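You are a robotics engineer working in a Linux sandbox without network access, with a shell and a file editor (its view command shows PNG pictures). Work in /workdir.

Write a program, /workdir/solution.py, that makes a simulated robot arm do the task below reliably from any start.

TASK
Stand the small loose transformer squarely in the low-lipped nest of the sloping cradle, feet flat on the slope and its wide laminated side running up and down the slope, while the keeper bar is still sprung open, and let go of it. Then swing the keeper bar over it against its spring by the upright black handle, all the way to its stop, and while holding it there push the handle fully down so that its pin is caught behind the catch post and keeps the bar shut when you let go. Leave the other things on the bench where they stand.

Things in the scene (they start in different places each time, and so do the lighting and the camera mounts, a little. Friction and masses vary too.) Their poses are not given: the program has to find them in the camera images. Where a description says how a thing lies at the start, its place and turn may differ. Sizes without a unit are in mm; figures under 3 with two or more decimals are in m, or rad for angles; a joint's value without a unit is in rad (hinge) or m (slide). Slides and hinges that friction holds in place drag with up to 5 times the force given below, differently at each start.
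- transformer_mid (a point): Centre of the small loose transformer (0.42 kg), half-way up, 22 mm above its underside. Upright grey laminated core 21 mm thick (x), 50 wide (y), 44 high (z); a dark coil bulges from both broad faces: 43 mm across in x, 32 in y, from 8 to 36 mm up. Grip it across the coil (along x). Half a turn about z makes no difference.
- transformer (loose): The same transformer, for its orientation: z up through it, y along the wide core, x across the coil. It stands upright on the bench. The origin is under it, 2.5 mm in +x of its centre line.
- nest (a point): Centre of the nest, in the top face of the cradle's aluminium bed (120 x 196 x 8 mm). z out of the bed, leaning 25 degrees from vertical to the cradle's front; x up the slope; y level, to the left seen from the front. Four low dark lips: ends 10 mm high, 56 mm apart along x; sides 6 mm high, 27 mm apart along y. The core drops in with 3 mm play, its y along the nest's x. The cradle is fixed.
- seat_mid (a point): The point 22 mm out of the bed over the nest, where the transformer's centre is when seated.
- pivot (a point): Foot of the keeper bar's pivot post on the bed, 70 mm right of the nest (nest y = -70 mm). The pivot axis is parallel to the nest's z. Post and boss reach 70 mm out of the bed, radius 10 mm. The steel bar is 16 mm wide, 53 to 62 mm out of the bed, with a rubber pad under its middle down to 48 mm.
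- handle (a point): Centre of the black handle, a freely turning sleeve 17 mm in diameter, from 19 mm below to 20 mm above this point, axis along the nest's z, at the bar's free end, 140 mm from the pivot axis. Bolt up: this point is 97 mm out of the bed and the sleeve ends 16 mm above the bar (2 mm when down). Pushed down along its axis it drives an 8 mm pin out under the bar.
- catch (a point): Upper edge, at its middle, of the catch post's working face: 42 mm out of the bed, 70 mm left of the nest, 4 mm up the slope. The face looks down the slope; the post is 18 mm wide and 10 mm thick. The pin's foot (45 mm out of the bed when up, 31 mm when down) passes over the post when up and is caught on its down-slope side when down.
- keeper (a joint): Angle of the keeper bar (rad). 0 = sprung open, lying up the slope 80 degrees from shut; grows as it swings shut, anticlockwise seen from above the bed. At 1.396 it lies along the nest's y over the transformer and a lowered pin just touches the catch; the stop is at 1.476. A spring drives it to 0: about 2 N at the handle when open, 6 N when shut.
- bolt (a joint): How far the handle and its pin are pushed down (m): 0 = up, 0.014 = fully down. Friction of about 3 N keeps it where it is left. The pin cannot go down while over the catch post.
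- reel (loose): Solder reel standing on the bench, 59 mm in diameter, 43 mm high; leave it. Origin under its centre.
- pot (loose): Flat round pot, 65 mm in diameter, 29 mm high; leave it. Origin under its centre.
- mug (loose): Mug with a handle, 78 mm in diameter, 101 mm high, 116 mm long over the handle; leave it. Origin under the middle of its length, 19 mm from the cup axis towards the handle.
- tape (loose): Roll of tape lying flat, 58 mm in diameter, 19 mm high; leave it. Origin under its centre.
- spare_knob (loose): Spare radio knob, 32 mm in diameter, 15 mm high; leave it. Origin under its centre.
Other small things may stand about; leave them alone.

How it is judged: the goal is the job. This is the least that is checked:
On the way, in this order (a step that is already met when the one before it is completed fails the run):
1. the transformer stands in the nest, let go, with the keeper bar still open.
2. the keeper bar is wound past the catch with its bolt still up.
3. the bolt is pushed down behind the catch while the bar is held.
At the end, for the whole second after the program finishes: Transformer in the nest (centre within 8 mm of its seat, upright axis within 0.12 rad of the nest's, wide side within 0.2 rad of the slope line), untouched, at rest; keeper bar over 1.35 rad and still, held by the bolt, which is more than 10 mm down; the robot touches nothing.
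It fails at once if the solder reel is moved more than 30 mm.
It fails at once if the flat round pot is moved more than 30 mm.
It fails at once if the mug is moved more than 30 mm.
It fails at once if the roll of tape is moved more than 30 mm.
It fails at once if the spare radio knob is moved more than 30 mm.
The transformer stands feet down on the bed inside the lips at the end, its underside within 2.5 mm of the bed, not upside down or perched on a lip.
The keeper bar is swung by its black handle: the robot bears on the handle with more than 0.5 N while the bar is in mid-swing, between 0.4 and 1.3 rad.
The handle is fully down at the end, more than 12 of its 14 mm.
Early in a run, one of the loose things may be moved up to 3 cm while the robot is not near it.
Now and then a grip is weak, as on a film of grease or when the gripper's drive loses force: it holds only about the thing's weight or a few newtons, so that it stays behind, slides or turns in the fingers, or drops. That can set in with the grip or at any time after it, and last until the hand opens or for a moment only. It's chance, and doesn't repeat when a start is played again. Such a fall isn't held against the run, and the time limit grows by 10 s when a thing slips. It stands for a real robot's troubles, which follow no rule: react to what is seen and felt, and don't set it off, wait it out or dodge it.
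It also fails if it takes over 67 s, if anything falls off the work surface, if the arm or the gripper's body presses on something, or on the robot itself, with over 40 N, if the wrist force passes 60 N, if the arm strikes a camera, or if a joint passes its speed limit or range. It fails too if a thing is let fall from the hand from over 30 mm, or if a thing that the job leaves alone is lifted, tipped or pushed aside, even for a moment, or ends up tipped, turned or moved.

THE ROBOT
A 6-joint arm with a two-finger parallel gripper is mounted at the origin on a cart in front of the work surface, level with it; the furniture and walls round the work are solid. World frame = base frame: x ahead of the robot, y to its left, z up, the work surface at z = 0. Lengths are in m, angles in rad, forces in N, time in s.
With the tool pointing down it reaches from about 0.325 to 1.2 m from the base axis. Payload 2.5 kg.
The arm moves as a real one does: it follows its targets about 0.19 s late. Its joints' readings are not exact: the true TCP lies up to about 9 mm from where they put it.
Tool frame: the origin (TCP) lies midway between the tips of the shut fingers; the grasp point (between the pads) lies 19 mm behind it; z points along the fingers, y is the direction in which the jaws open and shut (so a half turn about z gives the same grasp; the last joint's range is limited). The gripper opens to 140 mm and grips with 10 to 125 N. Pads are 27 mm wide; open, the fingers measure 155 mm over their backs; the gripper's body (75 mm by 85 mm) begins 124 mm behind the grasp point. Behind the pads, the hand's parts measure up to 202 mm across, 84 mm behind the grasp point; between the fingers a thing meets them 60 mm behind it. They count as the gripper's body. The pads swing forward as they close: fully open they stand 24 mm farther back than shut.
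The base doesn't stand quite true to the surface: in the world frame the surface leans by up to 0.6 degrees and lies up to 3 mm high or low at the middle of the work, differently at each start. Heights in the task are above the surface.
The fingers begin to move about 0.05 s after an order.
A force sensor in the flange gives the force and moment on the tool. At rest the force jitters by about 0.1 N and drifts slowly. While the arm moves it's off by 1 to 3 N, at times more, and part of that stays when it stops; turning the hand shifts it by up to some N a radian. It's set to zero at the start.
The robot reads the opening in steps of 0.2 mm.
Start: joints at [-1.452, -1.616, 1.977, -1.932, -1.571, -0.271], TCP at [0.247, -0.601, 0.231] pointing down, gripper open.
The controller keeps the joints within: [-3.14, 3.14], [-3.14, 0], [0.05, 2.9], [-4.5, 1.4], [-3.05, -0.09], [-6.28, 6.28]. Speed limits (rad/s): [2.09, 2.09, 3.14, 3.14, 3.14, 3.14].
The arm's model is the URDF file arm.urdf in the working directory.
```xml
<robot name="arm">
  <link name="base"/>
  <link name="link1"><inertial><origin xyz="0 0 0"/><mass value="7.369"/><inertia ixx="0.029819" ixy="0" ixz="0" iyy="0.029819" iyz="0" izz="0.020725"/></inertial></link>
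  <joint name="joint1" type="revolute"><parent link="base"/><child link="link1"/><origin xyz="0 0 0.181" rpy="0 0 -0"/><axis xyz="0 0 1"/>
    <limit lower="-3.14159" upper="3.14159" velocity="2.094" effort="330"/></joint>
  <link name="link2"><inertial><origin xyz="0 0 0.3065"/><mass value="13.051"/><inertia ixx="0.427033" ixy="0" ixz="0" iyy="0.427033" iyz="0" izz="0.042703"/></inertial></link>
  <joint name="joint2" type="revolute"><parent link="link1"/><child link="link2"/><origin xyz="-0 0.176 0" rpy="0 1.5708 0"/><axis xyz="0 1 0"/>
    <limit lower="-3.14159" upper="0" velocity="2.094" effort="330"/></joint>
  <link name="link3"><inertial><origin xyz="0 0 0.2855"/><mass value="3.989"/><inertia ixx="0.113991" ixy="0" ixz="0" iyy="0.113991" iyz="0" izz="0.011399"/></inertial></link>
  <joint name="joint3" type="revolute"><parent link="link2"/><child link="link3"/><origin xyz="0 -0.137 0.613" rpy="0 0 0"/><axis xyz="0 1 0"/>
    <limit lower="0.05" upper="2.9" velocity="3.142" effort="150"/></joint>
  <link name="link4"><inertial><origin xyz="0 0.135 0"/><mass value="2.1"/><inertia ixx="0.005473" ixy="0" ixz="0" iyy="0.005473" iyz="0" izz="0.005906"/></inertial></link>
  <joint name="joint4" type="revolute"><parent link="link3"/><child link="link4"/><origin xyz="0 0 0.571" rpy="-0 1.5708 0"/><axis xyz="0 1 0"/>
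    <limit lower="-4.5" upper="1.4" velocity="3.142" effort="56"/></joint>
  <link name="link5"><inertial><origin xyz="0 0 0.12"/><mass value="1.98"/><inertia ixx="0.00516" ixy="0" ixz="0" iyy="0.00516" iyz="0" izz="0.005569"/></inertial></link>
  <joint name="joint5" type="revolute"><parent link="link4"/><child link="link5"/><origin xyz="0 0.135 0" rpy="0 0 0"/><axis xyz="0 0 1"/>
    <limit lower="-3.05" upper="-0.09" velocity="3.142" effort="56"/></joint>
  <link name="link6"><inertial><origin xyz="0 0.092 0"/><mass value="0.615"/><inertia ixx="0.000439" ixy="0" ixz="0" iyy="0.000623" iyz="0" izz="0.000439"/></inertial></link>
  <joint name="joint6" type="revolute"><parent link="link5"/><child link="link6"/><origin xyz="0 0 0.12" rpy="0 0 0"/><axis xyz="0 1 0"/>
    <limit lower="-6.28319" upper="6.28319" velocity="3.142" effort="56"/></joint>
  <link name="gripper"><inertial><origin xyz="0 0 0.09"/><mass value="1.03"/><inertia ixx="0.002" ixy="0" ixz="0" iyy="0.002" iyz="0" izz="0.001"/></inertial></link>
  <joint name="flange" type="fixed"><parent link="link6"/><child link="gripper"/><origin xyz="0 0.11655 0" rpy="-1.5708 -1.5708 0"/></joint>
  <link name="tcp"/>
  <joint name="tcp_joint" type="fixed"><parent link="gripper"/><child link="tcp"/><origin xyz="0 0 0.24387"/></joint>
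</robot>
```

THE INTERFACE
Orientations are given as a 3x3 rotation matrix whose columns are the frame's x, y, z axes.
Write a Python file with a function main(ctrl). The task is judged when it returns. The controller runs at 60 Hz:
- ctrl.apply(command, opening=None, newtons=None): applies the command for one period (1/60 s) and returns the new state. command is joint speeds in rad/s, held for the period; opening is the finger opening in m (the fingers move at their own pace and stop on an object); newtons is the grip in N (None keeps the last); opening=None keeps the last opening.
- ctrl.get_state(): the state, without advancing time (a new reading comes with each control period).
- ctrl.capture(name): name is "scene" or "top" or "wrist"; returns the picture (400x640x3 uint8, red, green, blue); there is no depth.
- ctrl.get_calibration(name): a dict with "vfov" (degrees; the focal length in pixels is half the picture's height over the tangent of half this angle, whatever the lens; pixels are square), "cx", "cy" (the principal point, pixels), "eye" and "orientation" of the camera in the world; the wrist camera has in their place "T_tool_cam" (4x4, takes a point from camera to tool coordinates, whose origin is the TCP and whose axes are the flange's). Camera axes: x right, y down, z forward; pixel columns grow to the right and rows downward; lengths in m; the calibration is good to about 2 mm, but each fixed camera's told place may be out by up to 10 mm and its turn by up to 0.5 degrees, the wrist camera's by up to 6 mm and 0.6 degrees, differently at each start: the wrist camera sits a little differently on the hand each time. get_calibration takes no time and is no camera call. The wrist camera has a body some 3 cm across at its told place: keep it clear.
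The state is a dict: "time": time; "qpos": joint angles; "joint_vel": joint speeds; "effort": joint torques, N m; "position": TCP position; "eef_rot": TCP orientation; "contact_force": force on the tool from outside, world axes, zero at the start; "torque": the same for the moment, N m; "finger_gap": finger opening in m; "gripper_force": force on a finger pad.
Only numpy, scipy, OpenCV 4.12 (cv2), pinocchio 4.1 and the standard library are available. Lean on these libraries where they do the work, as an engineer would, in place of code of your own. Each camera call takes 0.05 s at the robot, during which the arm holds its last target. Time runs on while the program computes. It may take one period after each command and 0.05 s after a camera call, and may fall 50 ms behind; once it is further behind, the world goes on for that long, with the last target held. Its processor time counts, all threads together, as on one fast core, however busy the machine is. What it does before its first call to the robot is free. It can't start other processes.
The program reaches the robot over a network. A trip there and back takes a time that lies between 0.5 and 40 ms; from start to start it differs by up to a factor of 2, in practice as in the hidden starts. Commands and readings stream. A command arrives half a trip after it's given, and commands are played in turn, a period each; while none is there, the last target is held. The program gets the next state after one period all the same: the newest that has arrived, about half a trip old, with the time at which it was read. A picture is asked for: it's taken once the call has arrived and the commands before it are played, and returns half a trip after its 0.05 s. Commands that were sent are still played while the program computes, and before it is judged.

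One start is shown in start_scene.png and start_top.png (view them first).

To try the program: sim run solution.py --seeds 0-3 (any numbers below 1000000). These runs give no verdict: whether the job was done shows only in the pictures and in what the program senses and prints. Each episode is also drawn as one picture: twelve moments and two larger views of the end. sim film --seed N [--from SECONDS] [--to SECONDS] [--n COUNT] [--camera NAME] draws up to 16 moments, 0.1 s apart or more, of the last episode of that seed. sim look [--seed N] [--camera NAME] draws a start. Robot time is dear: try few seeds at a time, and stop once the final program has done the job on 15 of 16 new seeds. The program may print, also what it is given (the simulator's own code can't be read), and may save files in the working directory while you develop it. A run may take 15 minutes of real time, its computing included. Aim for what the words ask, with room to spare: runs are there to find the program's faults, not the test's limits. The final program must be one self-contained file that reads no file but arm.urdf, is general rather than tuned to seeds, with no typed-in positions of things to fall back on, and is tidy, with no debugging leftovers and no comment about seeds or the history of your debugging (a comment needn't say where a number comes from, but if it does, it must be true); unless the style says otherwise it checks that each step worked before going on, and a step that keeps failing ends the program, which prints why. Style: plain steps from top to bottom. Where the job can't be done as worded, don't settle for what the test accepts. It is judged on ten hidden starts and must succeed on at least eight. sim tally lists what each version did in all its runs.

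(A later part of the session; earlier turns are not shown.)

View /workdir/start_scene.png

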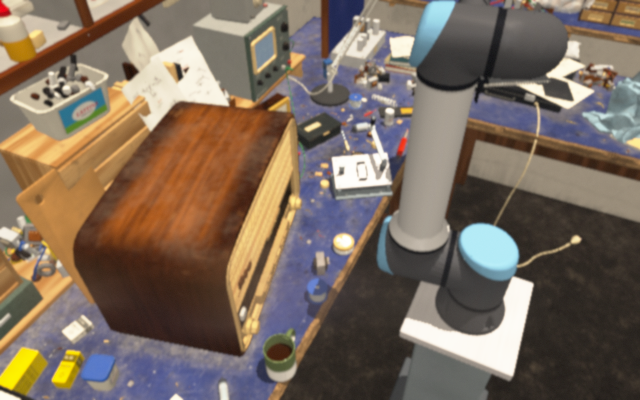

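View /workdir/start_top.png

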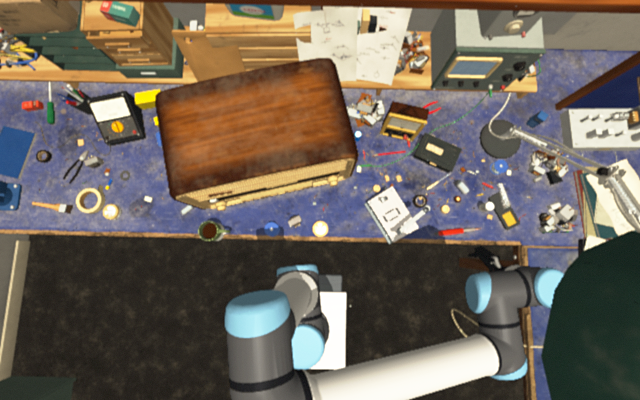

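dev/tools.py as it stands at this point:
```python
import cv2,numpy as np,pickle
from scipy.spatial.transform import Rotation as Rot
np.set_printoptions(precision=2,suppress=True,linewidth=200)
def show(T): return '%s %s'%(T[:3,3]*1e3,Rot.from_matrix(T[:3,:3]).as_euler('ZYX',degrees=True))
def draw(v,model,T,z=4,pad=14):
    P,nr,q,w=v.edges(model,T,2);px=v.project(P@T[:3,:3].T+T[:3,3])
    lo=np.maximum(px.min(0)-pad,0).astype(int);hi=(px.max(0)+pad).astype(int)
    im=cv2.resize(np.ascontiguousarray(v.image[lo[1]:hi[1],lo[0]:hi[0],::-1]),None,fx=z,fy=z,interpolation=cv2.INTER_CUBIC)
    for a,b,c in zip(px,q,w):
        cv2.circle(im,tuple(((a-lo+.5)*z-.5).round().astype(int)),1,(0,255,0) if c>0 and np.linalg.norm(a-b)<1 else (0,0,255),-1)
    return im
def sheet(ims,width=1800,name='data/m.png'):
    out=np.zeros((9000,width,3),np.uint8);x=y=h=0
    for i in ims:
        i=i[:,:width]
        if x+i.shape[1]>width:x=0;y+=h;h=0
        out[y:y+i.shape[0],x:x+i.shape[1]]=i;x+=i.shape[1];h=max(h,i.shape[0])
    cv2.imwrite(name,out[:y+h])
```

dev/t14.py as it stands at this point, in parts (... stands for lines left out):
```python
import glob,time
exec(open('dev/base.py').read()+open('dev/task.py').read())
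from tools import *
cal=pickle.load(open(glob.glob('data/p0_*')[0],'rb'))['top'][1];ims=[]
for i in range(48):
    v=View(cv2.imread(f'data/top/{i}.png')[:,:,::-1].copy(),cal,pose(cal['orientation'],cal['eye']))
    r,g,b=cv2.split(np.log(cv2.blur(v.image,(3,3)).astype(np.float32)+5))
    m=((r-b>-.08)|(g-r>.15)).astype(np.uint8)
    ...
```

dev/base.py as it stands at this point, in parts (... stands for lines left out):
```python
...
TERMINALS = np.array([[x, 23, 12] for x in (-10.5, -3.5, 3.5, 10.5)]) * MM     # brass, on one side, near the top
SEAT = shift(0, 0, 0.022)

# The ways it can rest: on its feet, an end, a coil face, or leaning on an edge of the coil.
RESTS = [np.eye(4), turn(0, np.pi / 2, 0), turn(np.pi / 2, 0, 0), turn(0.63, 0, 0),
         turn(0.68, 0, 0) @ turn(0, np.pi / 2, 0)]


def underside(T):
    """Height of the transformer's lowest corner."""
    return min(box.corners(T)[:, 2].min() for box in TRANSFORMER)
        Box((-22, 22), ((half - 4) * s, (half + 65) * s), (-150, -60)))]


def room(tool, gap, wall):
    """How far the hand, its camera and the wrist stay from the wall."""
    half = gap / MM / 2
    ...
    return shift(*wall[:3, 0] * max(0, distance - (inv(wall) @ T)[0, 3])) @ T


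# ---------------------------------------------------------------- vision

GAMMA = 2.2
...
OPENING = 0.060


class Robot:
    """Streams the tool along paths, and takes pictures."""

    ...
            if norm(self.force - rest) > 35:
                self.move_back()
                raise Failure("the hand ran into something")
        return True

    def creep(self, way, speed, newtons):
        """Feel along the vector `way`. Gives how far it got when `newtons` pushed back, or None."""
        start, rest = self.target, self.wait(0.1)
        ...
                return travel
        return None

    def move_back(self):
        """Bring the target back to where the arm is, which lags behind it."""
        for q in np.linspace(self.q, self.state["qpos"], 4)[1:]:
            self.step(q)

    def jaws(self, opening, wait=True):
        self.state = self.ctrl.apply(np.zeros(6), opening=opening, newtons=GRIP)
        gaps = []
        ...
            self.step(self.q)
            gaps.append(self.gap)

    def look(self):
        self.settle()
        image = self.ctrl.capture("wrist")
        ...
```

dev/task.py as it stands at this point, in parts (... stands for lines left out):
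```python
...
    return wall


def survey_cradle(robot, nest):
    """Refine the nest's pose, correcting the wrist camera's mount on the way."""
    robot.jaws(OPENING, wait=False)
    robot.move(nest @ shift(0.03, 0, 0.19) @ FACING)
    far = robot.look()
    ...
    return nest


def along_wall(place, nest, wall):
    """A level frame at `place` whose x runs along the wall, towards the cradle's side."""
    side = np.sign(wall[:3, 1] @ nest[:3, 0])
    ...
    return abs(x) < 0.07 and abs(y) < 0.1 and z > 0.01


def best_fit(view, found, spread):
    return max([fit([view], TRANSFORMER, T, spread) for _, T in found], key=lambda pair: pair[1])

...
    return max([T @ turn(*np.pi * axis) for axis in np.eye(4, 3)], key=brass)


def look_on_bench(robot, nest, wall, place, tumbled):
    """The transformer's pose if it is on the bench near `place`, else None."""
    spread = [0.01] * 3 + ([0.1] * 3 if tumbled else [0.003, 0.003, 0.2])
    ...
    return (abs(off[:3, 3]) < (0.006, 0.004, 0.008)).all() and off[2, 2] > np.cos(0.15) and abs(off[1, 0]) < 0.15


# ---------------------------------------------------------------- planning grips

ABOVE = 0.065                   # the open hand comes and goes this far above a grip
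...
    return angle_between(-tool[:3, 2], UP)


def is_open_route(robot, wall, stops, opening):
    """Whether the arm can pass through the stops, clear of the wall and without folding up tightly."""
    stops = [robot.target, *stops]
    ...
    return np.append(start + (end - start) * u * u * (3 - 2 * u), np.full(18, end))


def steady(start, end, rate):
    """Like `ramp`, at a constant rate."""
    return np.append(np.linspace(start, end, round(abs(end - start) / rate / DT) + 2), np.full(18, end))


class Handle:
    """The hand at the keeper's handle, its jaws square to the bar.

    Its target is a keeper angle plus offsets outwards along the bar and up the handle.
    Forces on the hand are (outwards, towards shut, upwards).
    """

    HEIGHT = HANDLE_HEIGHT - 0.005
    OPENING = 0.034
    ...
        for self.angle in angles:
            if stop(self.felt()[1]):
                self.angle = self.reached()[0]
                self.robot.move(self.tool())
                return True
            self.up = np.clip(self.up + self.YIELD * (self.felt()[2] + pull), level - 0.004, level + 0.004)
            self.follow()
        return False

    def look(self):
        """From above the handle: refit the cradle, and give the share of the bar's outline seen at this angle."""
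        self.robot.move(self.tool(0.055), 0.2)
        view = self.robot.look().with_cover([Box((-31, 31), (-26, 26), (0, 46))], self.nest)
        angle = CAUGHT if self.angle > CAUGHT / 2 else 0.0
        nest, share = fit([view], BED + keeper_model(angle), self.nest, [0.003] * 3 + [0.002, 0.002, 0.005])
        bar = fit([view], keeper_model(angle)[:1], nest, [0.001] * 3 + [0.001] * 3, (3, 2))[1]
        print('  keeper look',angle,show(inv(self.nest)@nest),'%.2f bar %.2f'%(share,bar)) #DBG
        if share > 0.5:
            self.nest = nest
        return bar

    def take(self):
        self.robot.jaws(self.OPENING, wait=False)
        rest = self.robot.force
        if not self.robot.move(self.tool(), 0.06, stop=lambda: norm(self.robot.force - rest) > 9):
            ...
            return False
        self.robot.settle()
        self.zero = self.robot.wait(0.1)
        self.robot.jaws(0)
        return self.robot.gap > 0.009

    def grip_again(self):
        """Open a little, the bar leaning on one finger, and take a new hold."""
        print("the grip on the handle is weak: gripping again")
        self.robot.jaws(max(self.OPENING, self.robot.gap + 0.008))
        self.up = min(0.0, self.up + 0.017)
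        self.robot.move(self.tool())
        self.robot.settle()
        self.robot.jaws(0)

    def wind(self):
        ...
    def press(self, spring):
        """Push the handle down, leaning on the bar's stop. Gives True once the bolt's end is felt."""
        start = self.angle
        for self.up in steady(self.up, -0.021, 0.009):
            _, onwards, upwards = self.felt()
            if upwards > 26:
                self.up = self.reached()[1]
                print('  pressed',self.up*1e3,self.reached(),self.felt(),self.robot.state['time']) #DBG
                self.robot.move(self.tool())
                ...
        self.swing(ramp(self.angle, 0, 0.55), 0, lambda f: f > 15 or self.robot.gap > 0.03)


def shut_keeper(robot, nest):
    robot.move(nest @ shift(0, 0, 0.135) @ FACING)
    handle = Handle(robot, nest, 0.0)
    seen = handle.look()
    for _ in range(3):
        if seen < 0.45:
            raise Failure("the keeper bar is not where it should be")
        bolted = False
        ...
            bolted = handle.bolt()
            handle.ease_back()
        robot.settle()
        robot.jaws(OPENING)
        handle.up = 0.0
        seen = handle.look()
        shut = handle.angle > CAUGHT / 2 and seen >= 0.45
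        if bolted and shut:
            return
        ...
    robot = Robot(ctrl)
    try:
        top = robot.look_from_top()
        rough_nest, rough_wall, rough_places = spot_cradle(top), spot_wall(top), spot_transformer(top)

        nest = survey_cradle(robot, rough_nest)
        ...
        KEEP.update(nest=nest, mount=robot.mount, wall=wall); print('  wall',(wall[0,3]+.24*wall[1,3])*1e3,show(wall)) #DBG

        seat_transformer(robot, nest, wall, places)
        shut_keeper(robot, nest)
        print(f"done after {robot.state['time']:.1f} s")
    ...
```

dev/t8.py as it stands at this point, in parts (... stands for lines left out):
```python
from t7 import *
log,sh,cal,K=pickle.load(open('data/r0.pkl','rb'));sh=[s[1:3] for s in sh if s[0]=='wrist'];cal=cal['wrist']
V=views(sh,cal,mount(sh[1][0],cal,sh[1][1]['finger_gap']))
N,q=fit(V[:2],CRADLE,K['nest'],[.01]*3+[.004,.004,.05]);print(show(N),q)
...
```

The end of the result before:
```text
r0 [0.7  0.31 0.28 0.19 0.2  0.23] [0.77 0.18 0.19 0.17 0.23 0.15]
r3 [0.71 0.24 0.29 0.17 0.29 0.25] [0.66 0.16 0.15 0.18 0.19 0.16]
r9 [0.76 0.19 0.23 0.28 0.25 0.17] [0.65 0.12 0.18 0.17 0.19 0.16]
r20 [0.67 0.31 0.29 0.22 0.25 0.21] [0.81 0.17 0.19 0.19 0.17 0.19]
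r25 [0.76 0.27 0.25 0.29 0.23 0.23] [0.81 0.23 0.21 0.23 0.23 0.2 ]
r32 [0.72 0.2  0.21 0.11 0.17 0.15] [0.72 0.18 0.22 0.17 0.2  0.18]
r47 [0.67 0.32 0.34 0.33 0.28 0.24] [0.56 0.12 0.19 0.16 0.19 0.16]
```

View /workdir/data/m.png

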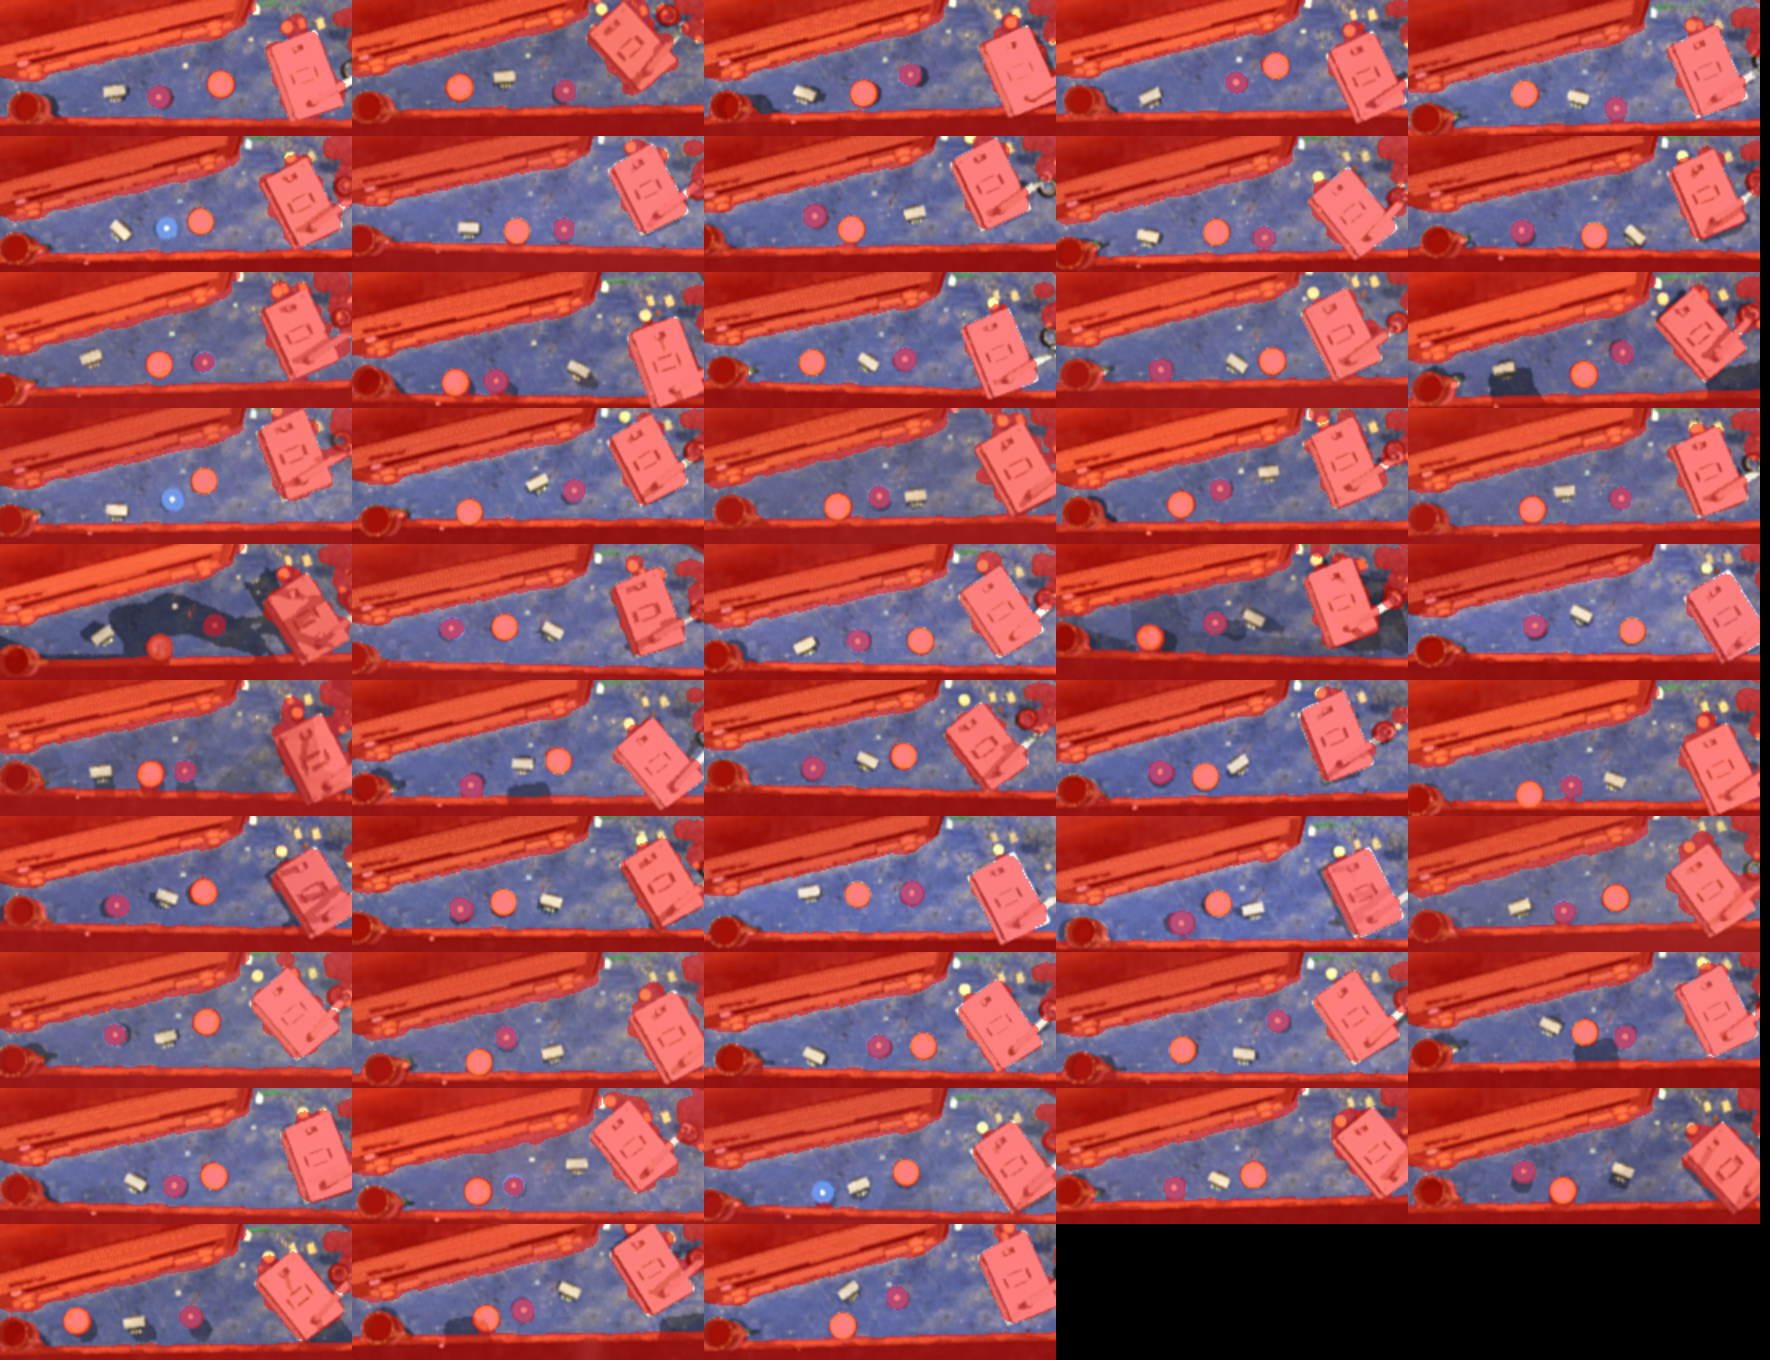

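```bash
cd /workdir; python - <<'E'
s=open('dev/base.py').read()
def rep(a,b):
    global s
    assert s.count(a)==1,(s.count(a),a)
    s=s.replace(a,b)
a=s.index("def room(tool");b=s.index("# ---------------------------------------------------------------- vision")
s=s[:a]+'''def hand_balls(gap):
    """Balls (x, y, z, radius) round the camera, the gripper's body, the wrist and the fingers."""
    half = gap / MM / 2
    fingers = [ball for s in (-1, 1) for ball in ((0, s * half, -12, 14), (0, s * (half + 24), -85, 24), (0, s * 48, -150, 24))]
    return np.array([(75, 0, -224, 25), (0, 0, -200, 50), (0, 0, -340, 60), *fingers]) * MM


'''+s[b:]
a=s.index("    def jaws(self");b=s.index("    def look(self)")
s=s[:a]+'''    def jaws(self, opening):
        self.state = self.ctrl.apply(np.zeros(6), opening=opening, newtons=GRIP)

    def open(self, opening):
        self.jaws(opening)
        self.wait_for_jaws()

    def close(self):
        """Bring the pads in gently until they are stopped, then squeeze."""
        opening = self.gap
        while opening > max(0, self.gap - 0.014):
            opening = max(0, opening - 0.06 * DT)
            self.jaws(opening)
        self.jaws(0)
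        self.wait_for_jaws()

    def wait_for_jaws(self):
        gaps = []
        while len(gaps) < 60 and (len(gaps) < 12 or np.ptp(gaps[-6:]) > 0.3 * MM):
            self.step(self.q)
            gaps.append(self.gap)

'''+s[b:]
rep('''    def creep(self''','''    def reach_in(self, goal):
        """Move slowly to `goal`. If anything is felt on the way, go back and give False."""
        self.settle()
        start, rest = self.target, self.force
        if self.move(goal, 0.06, stop=lambda: norm(self.force - rest) > 9):
            self.settle()
            return True
        self.move_back()
        self.move(start)
        return False

    def creep(self''')
a=s.index("    def creep(self");b=s.index("    def move_back")
s=s[:a]+'''    def feel_down(self, way):
        """Creep along the vector `way` until something pushes back."""
        self.settle()
        start, rest = self.target, self.wait(0.1)
        for share in steady(0, 1, 0.0045 / norm(way)):
            self.track(shift(*way * share) @ start)
            if (rest - self.force) @ way / norm(way) > 5:
                self.move_back()
                break

'''+s[b:]
rep('''class Robot:''','''def steady(start, end, rate):
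    """A value for each period, from start to end at `rate`, then held while the arm catches up."""
    return np.append(np.linspace(start, end, round(abs(end - start) / rate / DT) + 2), np.full(18, end))


def eased(start, end, rate):
    """Like `steady`, but starting and ending smoothly."""
    u = steady(0, 1, 1 / (0.3 + abs(end - start) / rate))
    return start + (end - start) * u * u * (3 - 2 * u)


class Robot:''')
open('dev/base.py','w').write(s)

s=open('dev/task.py').read()
head=s[:s.index("def along_wall(")].replace("robot.jaws(OPENING, wait=False)","robot.jaws(OPENING)")
head=head.replace('''def survey_cradle(''','''def spot_free_bench(top, transformer):
    """A function giving the distance from points to the nearest thing that is neither bench nor transformer."""
    red, green, blue = cv2.split(np.log(cv2.blur(top.image, (3, 3)).astype(np.float32) + 5))
    bluish = red - blue < -0.08
    taken = ~bluish | (green - red > np.median((green - red)[bluish]) + 0.09)     # the reel is a greener blue
    taken = cv2.circle(taken.astype(np.uint8), top.project(transformer).round().astype(int), 8, 0, -1)
    for operation, size in ((cv2.MORPH_CLOSE, 5), (cv2.MORPH_OPEN, 11)):
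        taken = cv2.morphologyEx(taken, operation, cv2.getStructuringElement(cv2.MORPH_ELLIPSE, (size, size)))
    distance = cv2.distanceTransform(1 - taken, cv2.DIST_L2, 5) * norm(top.eye - transformer) / top.focal

    def free(points):
        pixels = top.project(np.atleast_2d(points) * (1, 1, 0) + 0.03 * UP).astype(np.float32)
        return cv2.remap(distance, pixels[None], None, cv2.INTER_LINEAR)[0]

    return free


def survey_cradle(''')
body='''class Site:
    """What stands fixed round the work: the nest, the radio's front (the wall), and the free bench."""

    def __init__(self, nest, wall, free):
        self.nest, self.wall, self.free = nest, wall, free
        self.normal = nest[:3, 2]

    def level(self, place):
        """A level frame at `place` whose x runs along the wall, towards the cradle's uphill side."""
        side = np.sign(self.wall[:3, 1] @ self.nest[:3, 0])
        return pose((self.wall @ turn(0, 0, side * np.pi / 2))[:3, :3], place)

    def from_wall(self, points):
        return apply(inv(self.wall), points)[..., 0]

    def off_wall(self, place, distance):
        """`place` moved straight out from the wall, if it is nearer than `distance`."""
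        return place + self.wall[:3, 0] * max(0, distance - self.from_wall(place))

    def wall_room(self, tool, gap):
        balls = hand_balls(gap)
        return (self.from_wall(apply(tool, balls[:, :3])) - balls[:, 3]).min()

    def finger_room(self, tool, gap):
        backs = np.array([[x, side * (gap / 2 + 0.007), 0] for x in (-0.013, 0.013) for side in (-1, 1)])
        return self.free(apply(tool, backs)).min()

    def clear_spot(self, place):
        """The nearest spot of bench with room for the transformer and the hand."""
        steps = np.arange(-0.2, 0.2, 0.004)
        spots = place + np.array([(x, y, 0) for x in steps for y in steps])
        cramped = np.maximum(0.055 - self.free(spots), 0) + 3 * np.maximum(0.094 - self.from_wall(spots), 0)
        return spots[np.argmin(norm(spots - place, axis=1) + 8 * cramped)]

    def on_cradle(self, place):
        x, y, z = apply(inv(self.nest), place)
        return abs(x) < 0.07 and abs(y) < 0.1 and z > 0.01

    def is_seated(self, T):
        off = inv(self.nest @ SEAT) @ T
        return (abs(off[:3, 3]) < (0.006, 0.004, 0.008)).all() and off[2, 2] > np.cos(0.15) and abs(off[1, 0]) < 0.15


'''+s[s.index("def best_fit("):s.index("def look_on_bench(")]+'''def look_closely(robot, site, T, tumbled=False):
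    """The pose of the transformer, which is on the bench roughly at T, or None."""
    robot.move(site.level(site.off_wall(T[:3, 3], 0.095)) @ shift(0, 0, 0.06) @ FACING)
    view = robot.look()
    T, share = best_fit(view, [(0, T)] + view.search(TRANSFORMER, [T], 0.04), TUMBLED if tumbled else STANDING)
    print('  near %.1f'%robot.state['time'],show(T),share,'wall %.0f'%(site.from_wall(T[:3,3])*1e3)) #DBG
    if share < 0.6:
        return None
    return right_way_up(view, T) if tumbled else T


def look_on_bench(robot, site, place, tumbled):
    """The transformer's pose if it is on the bench near `place`, else None."""
    place = place * (1, 1, 0)
    robot.move(site.level(site.off_wall(place, 0.11)) @ shift(-0.01, 0, 0.22 if tumbled else 0.16) @ FACING)
    view = robot.look()
    guesses = [resting(site.level(place) @ turn(0, 0, yaw) @ rest)
               for rest, full_turn in (RESTS if tumbled else RESTS[:1]) for yaw in degrees(0, full_turn, 12)]
    found = view.search(TRANSFORMER, guesses, 0.13 if tumbled else 0.06)
    T, share = best_fit(view, found[:8], TUMBLED) if tumbled else best_fit(view, found[:3], STANDING)
    print('  far %.1f'%robot.state['time'],[round(f[0],2) for f in found[:4]],show(T),share) #DBG
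    return look_closely(robot, site, T, tumbled) if share > 0.55 else None


def look_on_cradle(robot, site, tumbled):
    """The transformer's pose if it is on the cradle's bed, else None."""
    robot.move(site.nest @ shift(0, 0, 0.08) @ FACING, 0.2)
    view = robot.look().with_cover(LIPS, site.nest)
    T, share = fit([view], TRANSFORMER, site.nest @ SEAT, TUMBLED)
    if share < 0.7:
        tilts = [turn(roll, pitch, 0) for roll in (-0.6, -0.3, 0, 0.3, 0.6) for pitch in (-0.5, -0.2, 0, 0.2, 0.5)]
        if tumbled:
            tilts += [turn(0, 0, yaw) @ rest for rest, _ in RESTS[:3] for yaw in degrees(0, 180, 15)]
        guesses = [site.nest @ shift(0, 0, 0.003) @ resting(tilt) for tilt in tilts]
        T, share = best_fit(view, [(0, T)] + view.search(TRANSFORMER, guesses, 0.05, site.normal)[:8], TUMBLED)
    print('  on cradle',show(inv(site.nest@SEAT)@T),share) #DBG
    if share < 0.55 or not site.on_cradle(T[:3, 3]):
        return None
    return right_way_up(view, T) if tumbled else T


def find_transformer(robot, site, places, tumbled):
    """Look near each place in turn. Unless it may have `tumbled`, it is known to be on its feet."""
    for place in places:
        T = None
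        if site.on_cradle(place):
            T = look_on_cradle(robot, site, tumbled)
            place = apply(site.nest, np.array([-0.14, 0, 0]))
        if T is None:
            T = look_on_bench(robot, site, place, tumbled)
        if T is not None:
            return T
    raise Failure("the transformer is not to be seen")


'''+s[s.index("# ---------------------------------------------------------------- planning grips"):s.index("def is_open_route(")]+'''def is_open_route(robot, site, stops, opening):
    """Whether the arm can pass through the stops, clear of the wall and without folding up tightly."""
    stops = [robot.target, *stops]
    poses = [T for a, b in zip(stops, stops[1:]) for T in line(a, b, 8)]
    if min(site.wall_room(T, opening) for T in poses) < 0:
        return False
    try:
        return robot.joint_path(poses)[:, 2].max() < 2.78
    except Failure:
        return False


def grip_for_nest(robot, site, T):
    """The grip across the coil that can take the transformer straight to the nest, or None."""
    on_cradle = site.on_cradle(T[:3, 3])
    up = site.normal if on_cradle else UP
    if angle_between(T[:3, 2], up) > 0.6:
        return None
    for grip in sorted(grips(T, up, [1], [0]), key=lambda grip: -grip.tool[:3, 0] @ robot.target[:3, 0]):
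        if grip.held[0, 0] < 0:
            grip = grip._replace(held=grip.held @ HALF_TURN)    # so that the camera ends up on the uphill side
        stops = [shift(*up * height) @ grip.tool for height in (ABOVE, 0, CARRY)] + [site.nest @ HOVER @ inv(grip.held)]
        if (on_cradle or site.finger_room(grip.tool, grip.opening) > 0) and is_open_route(robot, site, stops, grip.opening):
            return grip
    return None


def lift_for(site, T, goal):
    """How far to lift between two resting poses: hardly at all for a short way over free bench."""
    short = norm((goal - T)[:2, 3]) < 0.09 and norm(rotvec(inv(T) @ goal)) < 0.2
    return 0.015 if short and site.free((T + goal)[:3, 3] / 2)[0] > 0.042 else CARRY


def grip_for_bench(robot, site, T, spot):
    """A grip, and a pose at `spot` to set the transformer down in: upright, or else a step nearer to that."""
    level, quarters = site.level(spot), degrees(0, 360, 90)
    as_it_is = pose(T[:3, :3], spot)
    upright = [level @ turn(0, 0, yaw) for yaw in quarters] + ([as_it_is] if T[2, 2] > 0.995 else [])
    lying = [level @ turn(0, pitch, 0) @ turn(0, 0, roll) for pitch in (-np.pi / 2, np.pi / 2) for roll in quarters]
    turned = [pose(turn(0, 0, yaw)[:3, :3] @ T[:3, :3], spot) for yaw in (-1.2, 1.2)]
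    choices = list(grips(T, UP, range(3), np.radians([0, 10, -10, 20, -20, 30, -30, 39, -39, 45, -45, 51, -51])))
    for goals in (upright, lying, turned):
        options = []
        for grip, goal in itertools.product(choices, [shift(0, 0, spot[2]) @ resting(goal) for goal in goals]):
            end = goal @ inv(grip.held)
            if lean_of(end) < MAX_LEAN and abs(end[2, 1]) < 0.15:
                spin = norm(rotvec(inv(robot.target) @ grip.tool)) + norm(rotvec(inv(grip.tool) @ end))
                tight = sum(max(0, 0.008 - room(tool, grip.opening))
                            for tool in (grip.tool, end) for room in (site.wall_room, site.finger_room))
                options.append((max(lean_of(grip.tool), lean_of(end)) + 0.2 * spin + 100 * tight, grip, goal, end))
        for _, grip, goal, end in sorted(options, key=lambda option: option[0]):
            above, lifted = shift(0, 0, ABOVE), shift(0, 0, lift_for(site, T, goal))
            stops = [above @ grip.tool, grip.tool, lifted @ grip.tool, lifted @ end, end]
            if is_open_route(robot, site, stops, grip.opening):
                return grip, goal
    raise Failure("the transformer lies where the hand cannot take it")


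# ---------------------------------------------------------------- handling the transformer

def in_hand(robot, expected):
    """Look at the transformer in the hand. Gives its pose in the tool's frame, or None if it is gone."""
    view = robot.look()
    if robot.gap < 0.012:
        return None
    pinned = abs(expected[1, :3]) > 0.7     # it can only slide along the pads and turn between them
    spread = np.r_[np.where(pinned, 0.001, 0.008), np.where(pinned, 0.15, 0.005)]
    T, share = fit([view], TRANSFORMER, view.tool @ expected, spread)
    if share < 0.72:
        slid = [view.tool @ shift(0, 0, depth) @ pose(turn(0, pitch, 0)[:3, :3] @ expected[:3, :3], expected[:3, 3])
                for depth in (0, 0.012, 0.024) for pitch in degrees(-80, 81, 10)]
        T, share = best_fit(view, [(0, T)] + view.search(TRANSFORMER, slid, 0.02, view.tool[:3, 2])[:8], spread)
    print('  held %.1f'%robot.state['time'],show(FACING@inv(view.tool)@T),'%.2f gap %.1f g %.0f'%(share,robot.gap*1e3,robot.state['gripper_force'])) #DBG
    return inv(view.tool) @ T if share > 0.45 else None


def has_slipped(before, now):
    change = inv(before) @ now
    return norm(change[:3, 3]) > 0.005 or norm(rotvec(change)) > 0.12


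def let_go(robot, opening, up=UP):
    robot.settle()
    robot.open(opening)
    robot.move(shift(*up * ABOVE) @ robot.target, 0.15)


def put_down(robot, held, floor):
    """Lower the transformer until it is felt to stand on what is below, at height `floor`."""
    height = underside(robot.target @ held) - floor
    if height > 0.005:
        robot.move(shift(0, 0, 0.005 - height) @ robot.target, 0.06)
    robot.feel_down(-(np.clip(height, 0, 0.005) + 0.004) * UP)


def pick_up(robot, grip, lift, up=UP):
    """Take and lift the transformer. Gives its pose in the hand, or None with the hand open and clear."""
    robot.jaws(grip.opening)
    robot.move(shift(*up * ABOVE) @ grip.tool)
    if not robot.reach_in(grip.tool):
        print("the fingers met something on the way down")
        return None
    robot.close()
    first = held = in_hand(robot, grip.held)

    def holds():
        return held is not None and robot.squeezing and not has_slipped(first, held)

    for height in sorted({0.015, lift}):
        if holds():
            robot.move(shift(*up * height) @ grip.tool, 0.1)
            held = in_hand(robot, held)
    if holds():
        return held
    print("the grip did not hold")
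    if held is not None:
        put_down(robot, held, underside(grip.tool @ first))
    let_go(robot, grip.opening, up)
    return None


def carry(robot, held, goal):
    """Take the transformer to the pose `goal`. Gives its pose in the hand there, or None if it fell."""
    first = held
    for _ in range(3):
        gap = robot.gap
        arrived = robot.move(goal @ inv(held), stop=lambda: abs(robot.gap - gap) > 0.006)
        held = in_hand(robot, held)
        if arrived or held is None or norm(rotvec(inv(first) @ held)) > 0.3:
            break
    return held


def move_on_bench(robot, site, T, floor):
    """Stand the transformer on a clear spot, or bring it a step nearer to that. Gives its new pose."""
    grip, goal = grip_for_bench(robot, site, T, site.clear_spot(np.append(T[:2, 3], floor)))
    print('  bench grip',show(grip.tool),'to',show(goal),'tool',show(goal@inv(grip.held))) #DBG
    lift = lift_for(site, T, goal)
    held = pick_up(robot, grip, lift)
    if held is None:
        return find_transformer(robot, site, [T[:3, 3]] * 2, tumbled=True)
    held = carry(robot, held, shift(0, 0, lift) @ goal)
    place = robot.tool[:3, 3]
    if held is not None:
        put_down(robot, held, floor)
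    as_planned = held is not None and not has_slipped(goal, robot.tool @ held)
    let_go(robot, grip.opening)
    found = look_closely(robot, site, goal) if as_planned else None
    return found if found is not None else find_transformer(robot, site, [place, goal[:3, 3]], tumbled=True)


def lower_into_nest(robot, site, held):
    """From above the nest, bring the transformer down between the lips.

    Gives whether that worked, and its pose in the hand or None.
    """
    for _ in range(3):
        if held is None or angle_between(-held[:3, 2], UP) > 0.5:
            break
        if norm((inv(site.nest) @ robot.tool @ held)[:2, 3]) > 0.03:
            break
        view = robot.look().with_cover([Box((-30, 30), (-24, 24), (-25, 25))], robot.tool @ held)
        nest, share = fit([view], CRADLE, site.nest, [0.002] * 3 + [0.001, 0.001, 0.005], (4, 3, 2))
        print('  nest again',show(inv(site.nest)@nest),share) #DBG
        if share > 0.5:
            site.nest = nest
        robot.move(site.nest @ shift(0, 0, 0.014) @ SEAT @ inv(held), 0.1)
        robot.feel_down(-0.017 * site.normal)
        held = in_hand(robot, held)
        if held is None:
            break
        print('  at touch',show(inv(site.nest@SEAT)@robot.tool@held)) #DBG
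        if site.is_seated(robot.tool @ held) and (inv(site.nest @ SEAT) @ robot.tool @ held)[2, 3] < 0.0048:
            return True, held
        print("the transformer did not go down between the lips")
        robot.move(shift(*0.025 * site.normal) @ robot.target, 0.1)
        held = in_hand(robot, held)
    return False, held


def move_to_nest(robot, site, T, grip, floor):
    """Take the transformer to the nest and let go of it. Gives the pose it is then seen in."""
    if site.on_cradle(T[:3, 3]):
        held = pick_up(robot, grip, 0.03, site.normal)
    else:
        held = pick_up(robot, grip, CARRY)
    if held is None:
        return find_transformer(robot, site, [T[:3, 3]] * 2, tumbled=True)

    seated, held = lower_into_nest(robot, site, carry(robot, held, site.nest @ HOVER))
    if seated:
        robot.open(grip.opening)
        return find_transformer(robot, site, [(site.nest @ SEAT)[:3, 3]], tumbled=False)

    if held is None:
        print("the transformer fell")
    else:
        print("taking the transformer back to the bench for a new grip")
        spot = site.clear_spot(np.append(apply(site.nest, np.array([-0.18, 0, 0]))[:2], floor))
        robot.move(shift(0, 0, 0.03) @ robot.target)
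        robot.move(site.level(spot) @ shift(0, 0, CARRY + 0.035) @ FACING)
        put_down(robot, held, floor)
    place = robot.tool[:3, 3]
    let_go(robot, grip.opening)
    places = [place, (place + T[:3, 3]) / 2, (site.nest @ SEAT)[:3, 3]]
    return find_transformer(robot, site, places, tumbled=True)


def seat_transformer(robot, site, T):
    """Seat the transformer, first moving it on the bench if it is cramped there or has fallen over."""
    floor = underside(T)
    for _ in range(7):
        grip = grip_for_nest(robot, site, T)
        T = move_to_nest(robot, site, T, grip, floor) if grip else move_on_bench(robot, site, T, floor)
        if site.is_seated(T):
            return
    raise Failure("the transformer could not be seated")


# ---------------------------------------------------------------- shutting the keeper

'''+s[s.index("class Handle:"):]
s=head+body
s=s.replace("ramp(","eased(")
rep("def best_fit(","""STANDING = [0.01] * 3 + [0.003, 0.003, 0.2]     # how far a guess of the transformer's pose may be out
TUMBLED = [0.006] * 3 + [0.1] * 3


def best_fit(""")
rep("keeper_model(angle)[:1], nest, [0.001] * 3 + [0.001] * 3","keeper_model(angle)[:4], nest, [0.001] * 6")
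rep("refit the cradle, and give the share of the bar's outline seen at this angle","refit the cradle, and tell whether the bar is seen at this end of its swing")
rep("        return bar\n","        return bar > 0.43\n");rep("if seen < 0.45:","if not seen:");rep("and seen >= 0.45","and seen")
a=s.index("        self.robot.jaws(self.OPENING, wait=False)");b=s.index("        return self.robot.gap > 0.009")
s=s[:a]+'''        self.robot.jaws(self.OPENING)
        if not self.robot.reach_in(self.tool()):
            return False
        self.zero = self.robot.wait(0.1)
        self.robot.close()
'''+s[b:]
rep("self.robot.jaws(max(self.OPENING","self.robot.open(max(self.OPENING");rep("        self.robot.jaws(0)\n","        self.robot.close()\n")
rep("        robot.jaws(OPENING)\n        handle.up","        robot.open(OPENING)\n        handle.up")
rep("""        for self.up in steady(self.up, -0.021, 0.009):
            _, onwards, upwards = self.felt()
            if upwards > 26:
""","""        for self.up in np.append(steady(self.up, -0.012, 0.010)[:-18], steady(-0.012, -0.021, 0.004)):
            _, onwards, upwards = self.felt()
            if upwards > 26:
                self.robot.move_back()
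""")
rep("""                self.robot.move(self.tool())
                return True
            self.angle = np.clip""","""                return True
            self.angle = np.clip""")
a=s.index("        rough_nest, rough_wall");b=s.index("        shut_keeper(robot, nest)")
s=s[:a]+'''        rough_nest, wall, places = spot_cradle(top), spot_wall(top), spot_transformer(top)
        free = spot_free_bench(top, places[0])

        nest = survey_cradle(robot, rough_nest)
        error = (nest - rough_nest)[:3, 3] * (1, 1, 0)      # of the top camera
        site = Site(nest, shift(*error) @ wall, lambda points: free(points - error))
        KEEP.update(nest=nest, mount=robot.mount); print('  wall',(site.wall[0,3]+.24*site.wall[1,3])*1e3) #DBG

        transformer = find_transformer(robot, site, [places[i] + error for i in (0, 0, 1)], tumbled=False)
        seat_transformer(robot, site, transformer)
'''+s[b:].replace("shut_keeper(robot, nest)","shut_keeper(robot, site.nest)")
open('dev/task.py','w').write(s)
s=open('dev/base.py').read()
a=s.index("# The ways it can rest");b=s.index("def underside")
s=s[:a]+'''# The ways it can rest (on its feet, an end, a coil face, or leaning on an edge of the coil),
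# each with the degrees it must be turned about the vertical to look the same again.
RESTS = [(np.eye(4), 180), (turn(0, np.pi / 2, 0), 180), (turn(np.pi / 2, 0, 0), 180),
         (turn(0.63, 0, 0), 360), (turn(0.68, 0, 0) @ turn(0, np.pi / 2, 0), 360)]


'''+s[b:]
open('dev/base.py','w').write(s)
E
cat > dev/t14.py <<'E'
import glob,time
exec(open('dev/base.py').read()+open('dev/task.py').read())
from tools import *
from collections import Counter
cal=pickle.load(open(glob.glob('data/p0_*')[0],'rb'))['top'][1];ims=[];out=Counter();rng=np.random.default_rng(1)
log,sh,cl,K=pickle.load(open('data/r0.pkl','rb'))
class C:
    def get_state(s): return sh[3][2]
    def get_calibration(s,n): return cl[n]
r=Robot(C());q0=r.q.copy()
for i in range(48):
    v=View(cv2.imread(f'data/top/{i}.png')[:,:,::-1].copy(),cal,pose(cal['orientation'],cal['eye']))
    p=spot_transformer(v)[0];free=spot_free_bench(v,p);site=Site(spot_cradle(v),spot_wall(v),free)
    T0=v.search(TRANSFORMER,[shift(*p)@turn(0,0,a) for a in degrees(0,180,6)],.008)[0][1]
    im=cv2.resize(v.image[165:250,200:420,::-1],None,fx=1.6,fy=1.6);px=lambda P:((v.project(P)-(200,165)+.5)*1.6).astype(int)
    G=np.array([(x,y,.03) for x in np.arange(.35,.65,.004) for y in np.arange(-.4,.45,.004)]);g=px(G[free(G)==0]);g=g[(g>=0).all(1)&(g<im.shape[1::-1]).all(1)];im[g[:,1],g[:,0]]=(0,0,255)
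    for a in np.arange(6)*np.pi/3:
        T=shift(.028*np.cos(a),.028*np.sin(a),0)@T0;n=0
        if site.from_wall(T[:3,3])<.022 or free(T[:3,3])[0]<.02: continue
        try:
            while n<4:
                r.q=q0;r.q=r.joint_path(line(r.target,site.level(site.off_wall(T[:3,3],.095))@shift(0,0,.06)@FACING))[-1]
                if grip_for_nest(r,site,T):break
                g,T2=grip_for_bench(r,site,T,site.clear_spot(T[:3,3]*(1,1,0)));n+=1
                m=min(site.finger_room(t,g.opening) for t in(g.tool,T2@inv(g.held)))
                if m<.004: print('  tight fingers',i,round(a,1),[round(site.finger_room(t,g.opening)*1e3) for t in(g.tool,T2@inv(g.held))],'wall',round(site.from_wall(T[:3,3])*1e3))
                cv2.line(im,px(T[:3,3]),px(T2[:3,3]),(0,255,0));cv2.circle(im,px(T2[:3,3]),2,(0,255,255),-1);T=T2
            out[n]+=1
        except Failure: out['fail']+=1;print('fail',i,a,show(T),site.from_wall(T[:3,3]))
    ims.append(im)
sheet(ims,1770);print(out)
E
python dev/t14.py
```

View /workdir/data/m.png

```text
  tight fingers 2 3.1 [0, 16] wall 113
  tight fingers 3 2.1 [0, 14] wall 99
  tight fingers 3 4.2 [0, 14] wall 112
  tight fingers 5 3.1 [0, 19] wall 122
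  tight fingers 9 2.1 [0, 18] wall 181
  tight fingers 9 4.2 [0, 15] wall 192
  tight fingers 12 3.1 [3, 24] wall 149
  tight fingers 13 2.1 [0, 22] wall 155
  tight fingers 13 4.2 [0, 13] wall 168
  tight fingers 20 3.1 [0, 14] wall 112
  tight fingers 22 2.1 [0, 15] wall 102
  tight fingers 22 4.2 [0, 15] wall 113
  tight fingers 36 3.1 [0, 16] wall 178
  tight fingers 37 2.1 [0, 15] wall 118
  tight fingers 37 4.2 [0, 18] wall 129
  tight fingers 39 0.0 [3, 12] wall 44
  tight fingers 40 3.1 [0, 15] wall 134
  tight fingers 42 3.1 [0, 18] wall 148
  tight fingers 43 3.1 [0, 16] wall 153
  tight fingers 47 3.1 [3, 8] wall 75
Counter({0: 194, 1: 83})
```

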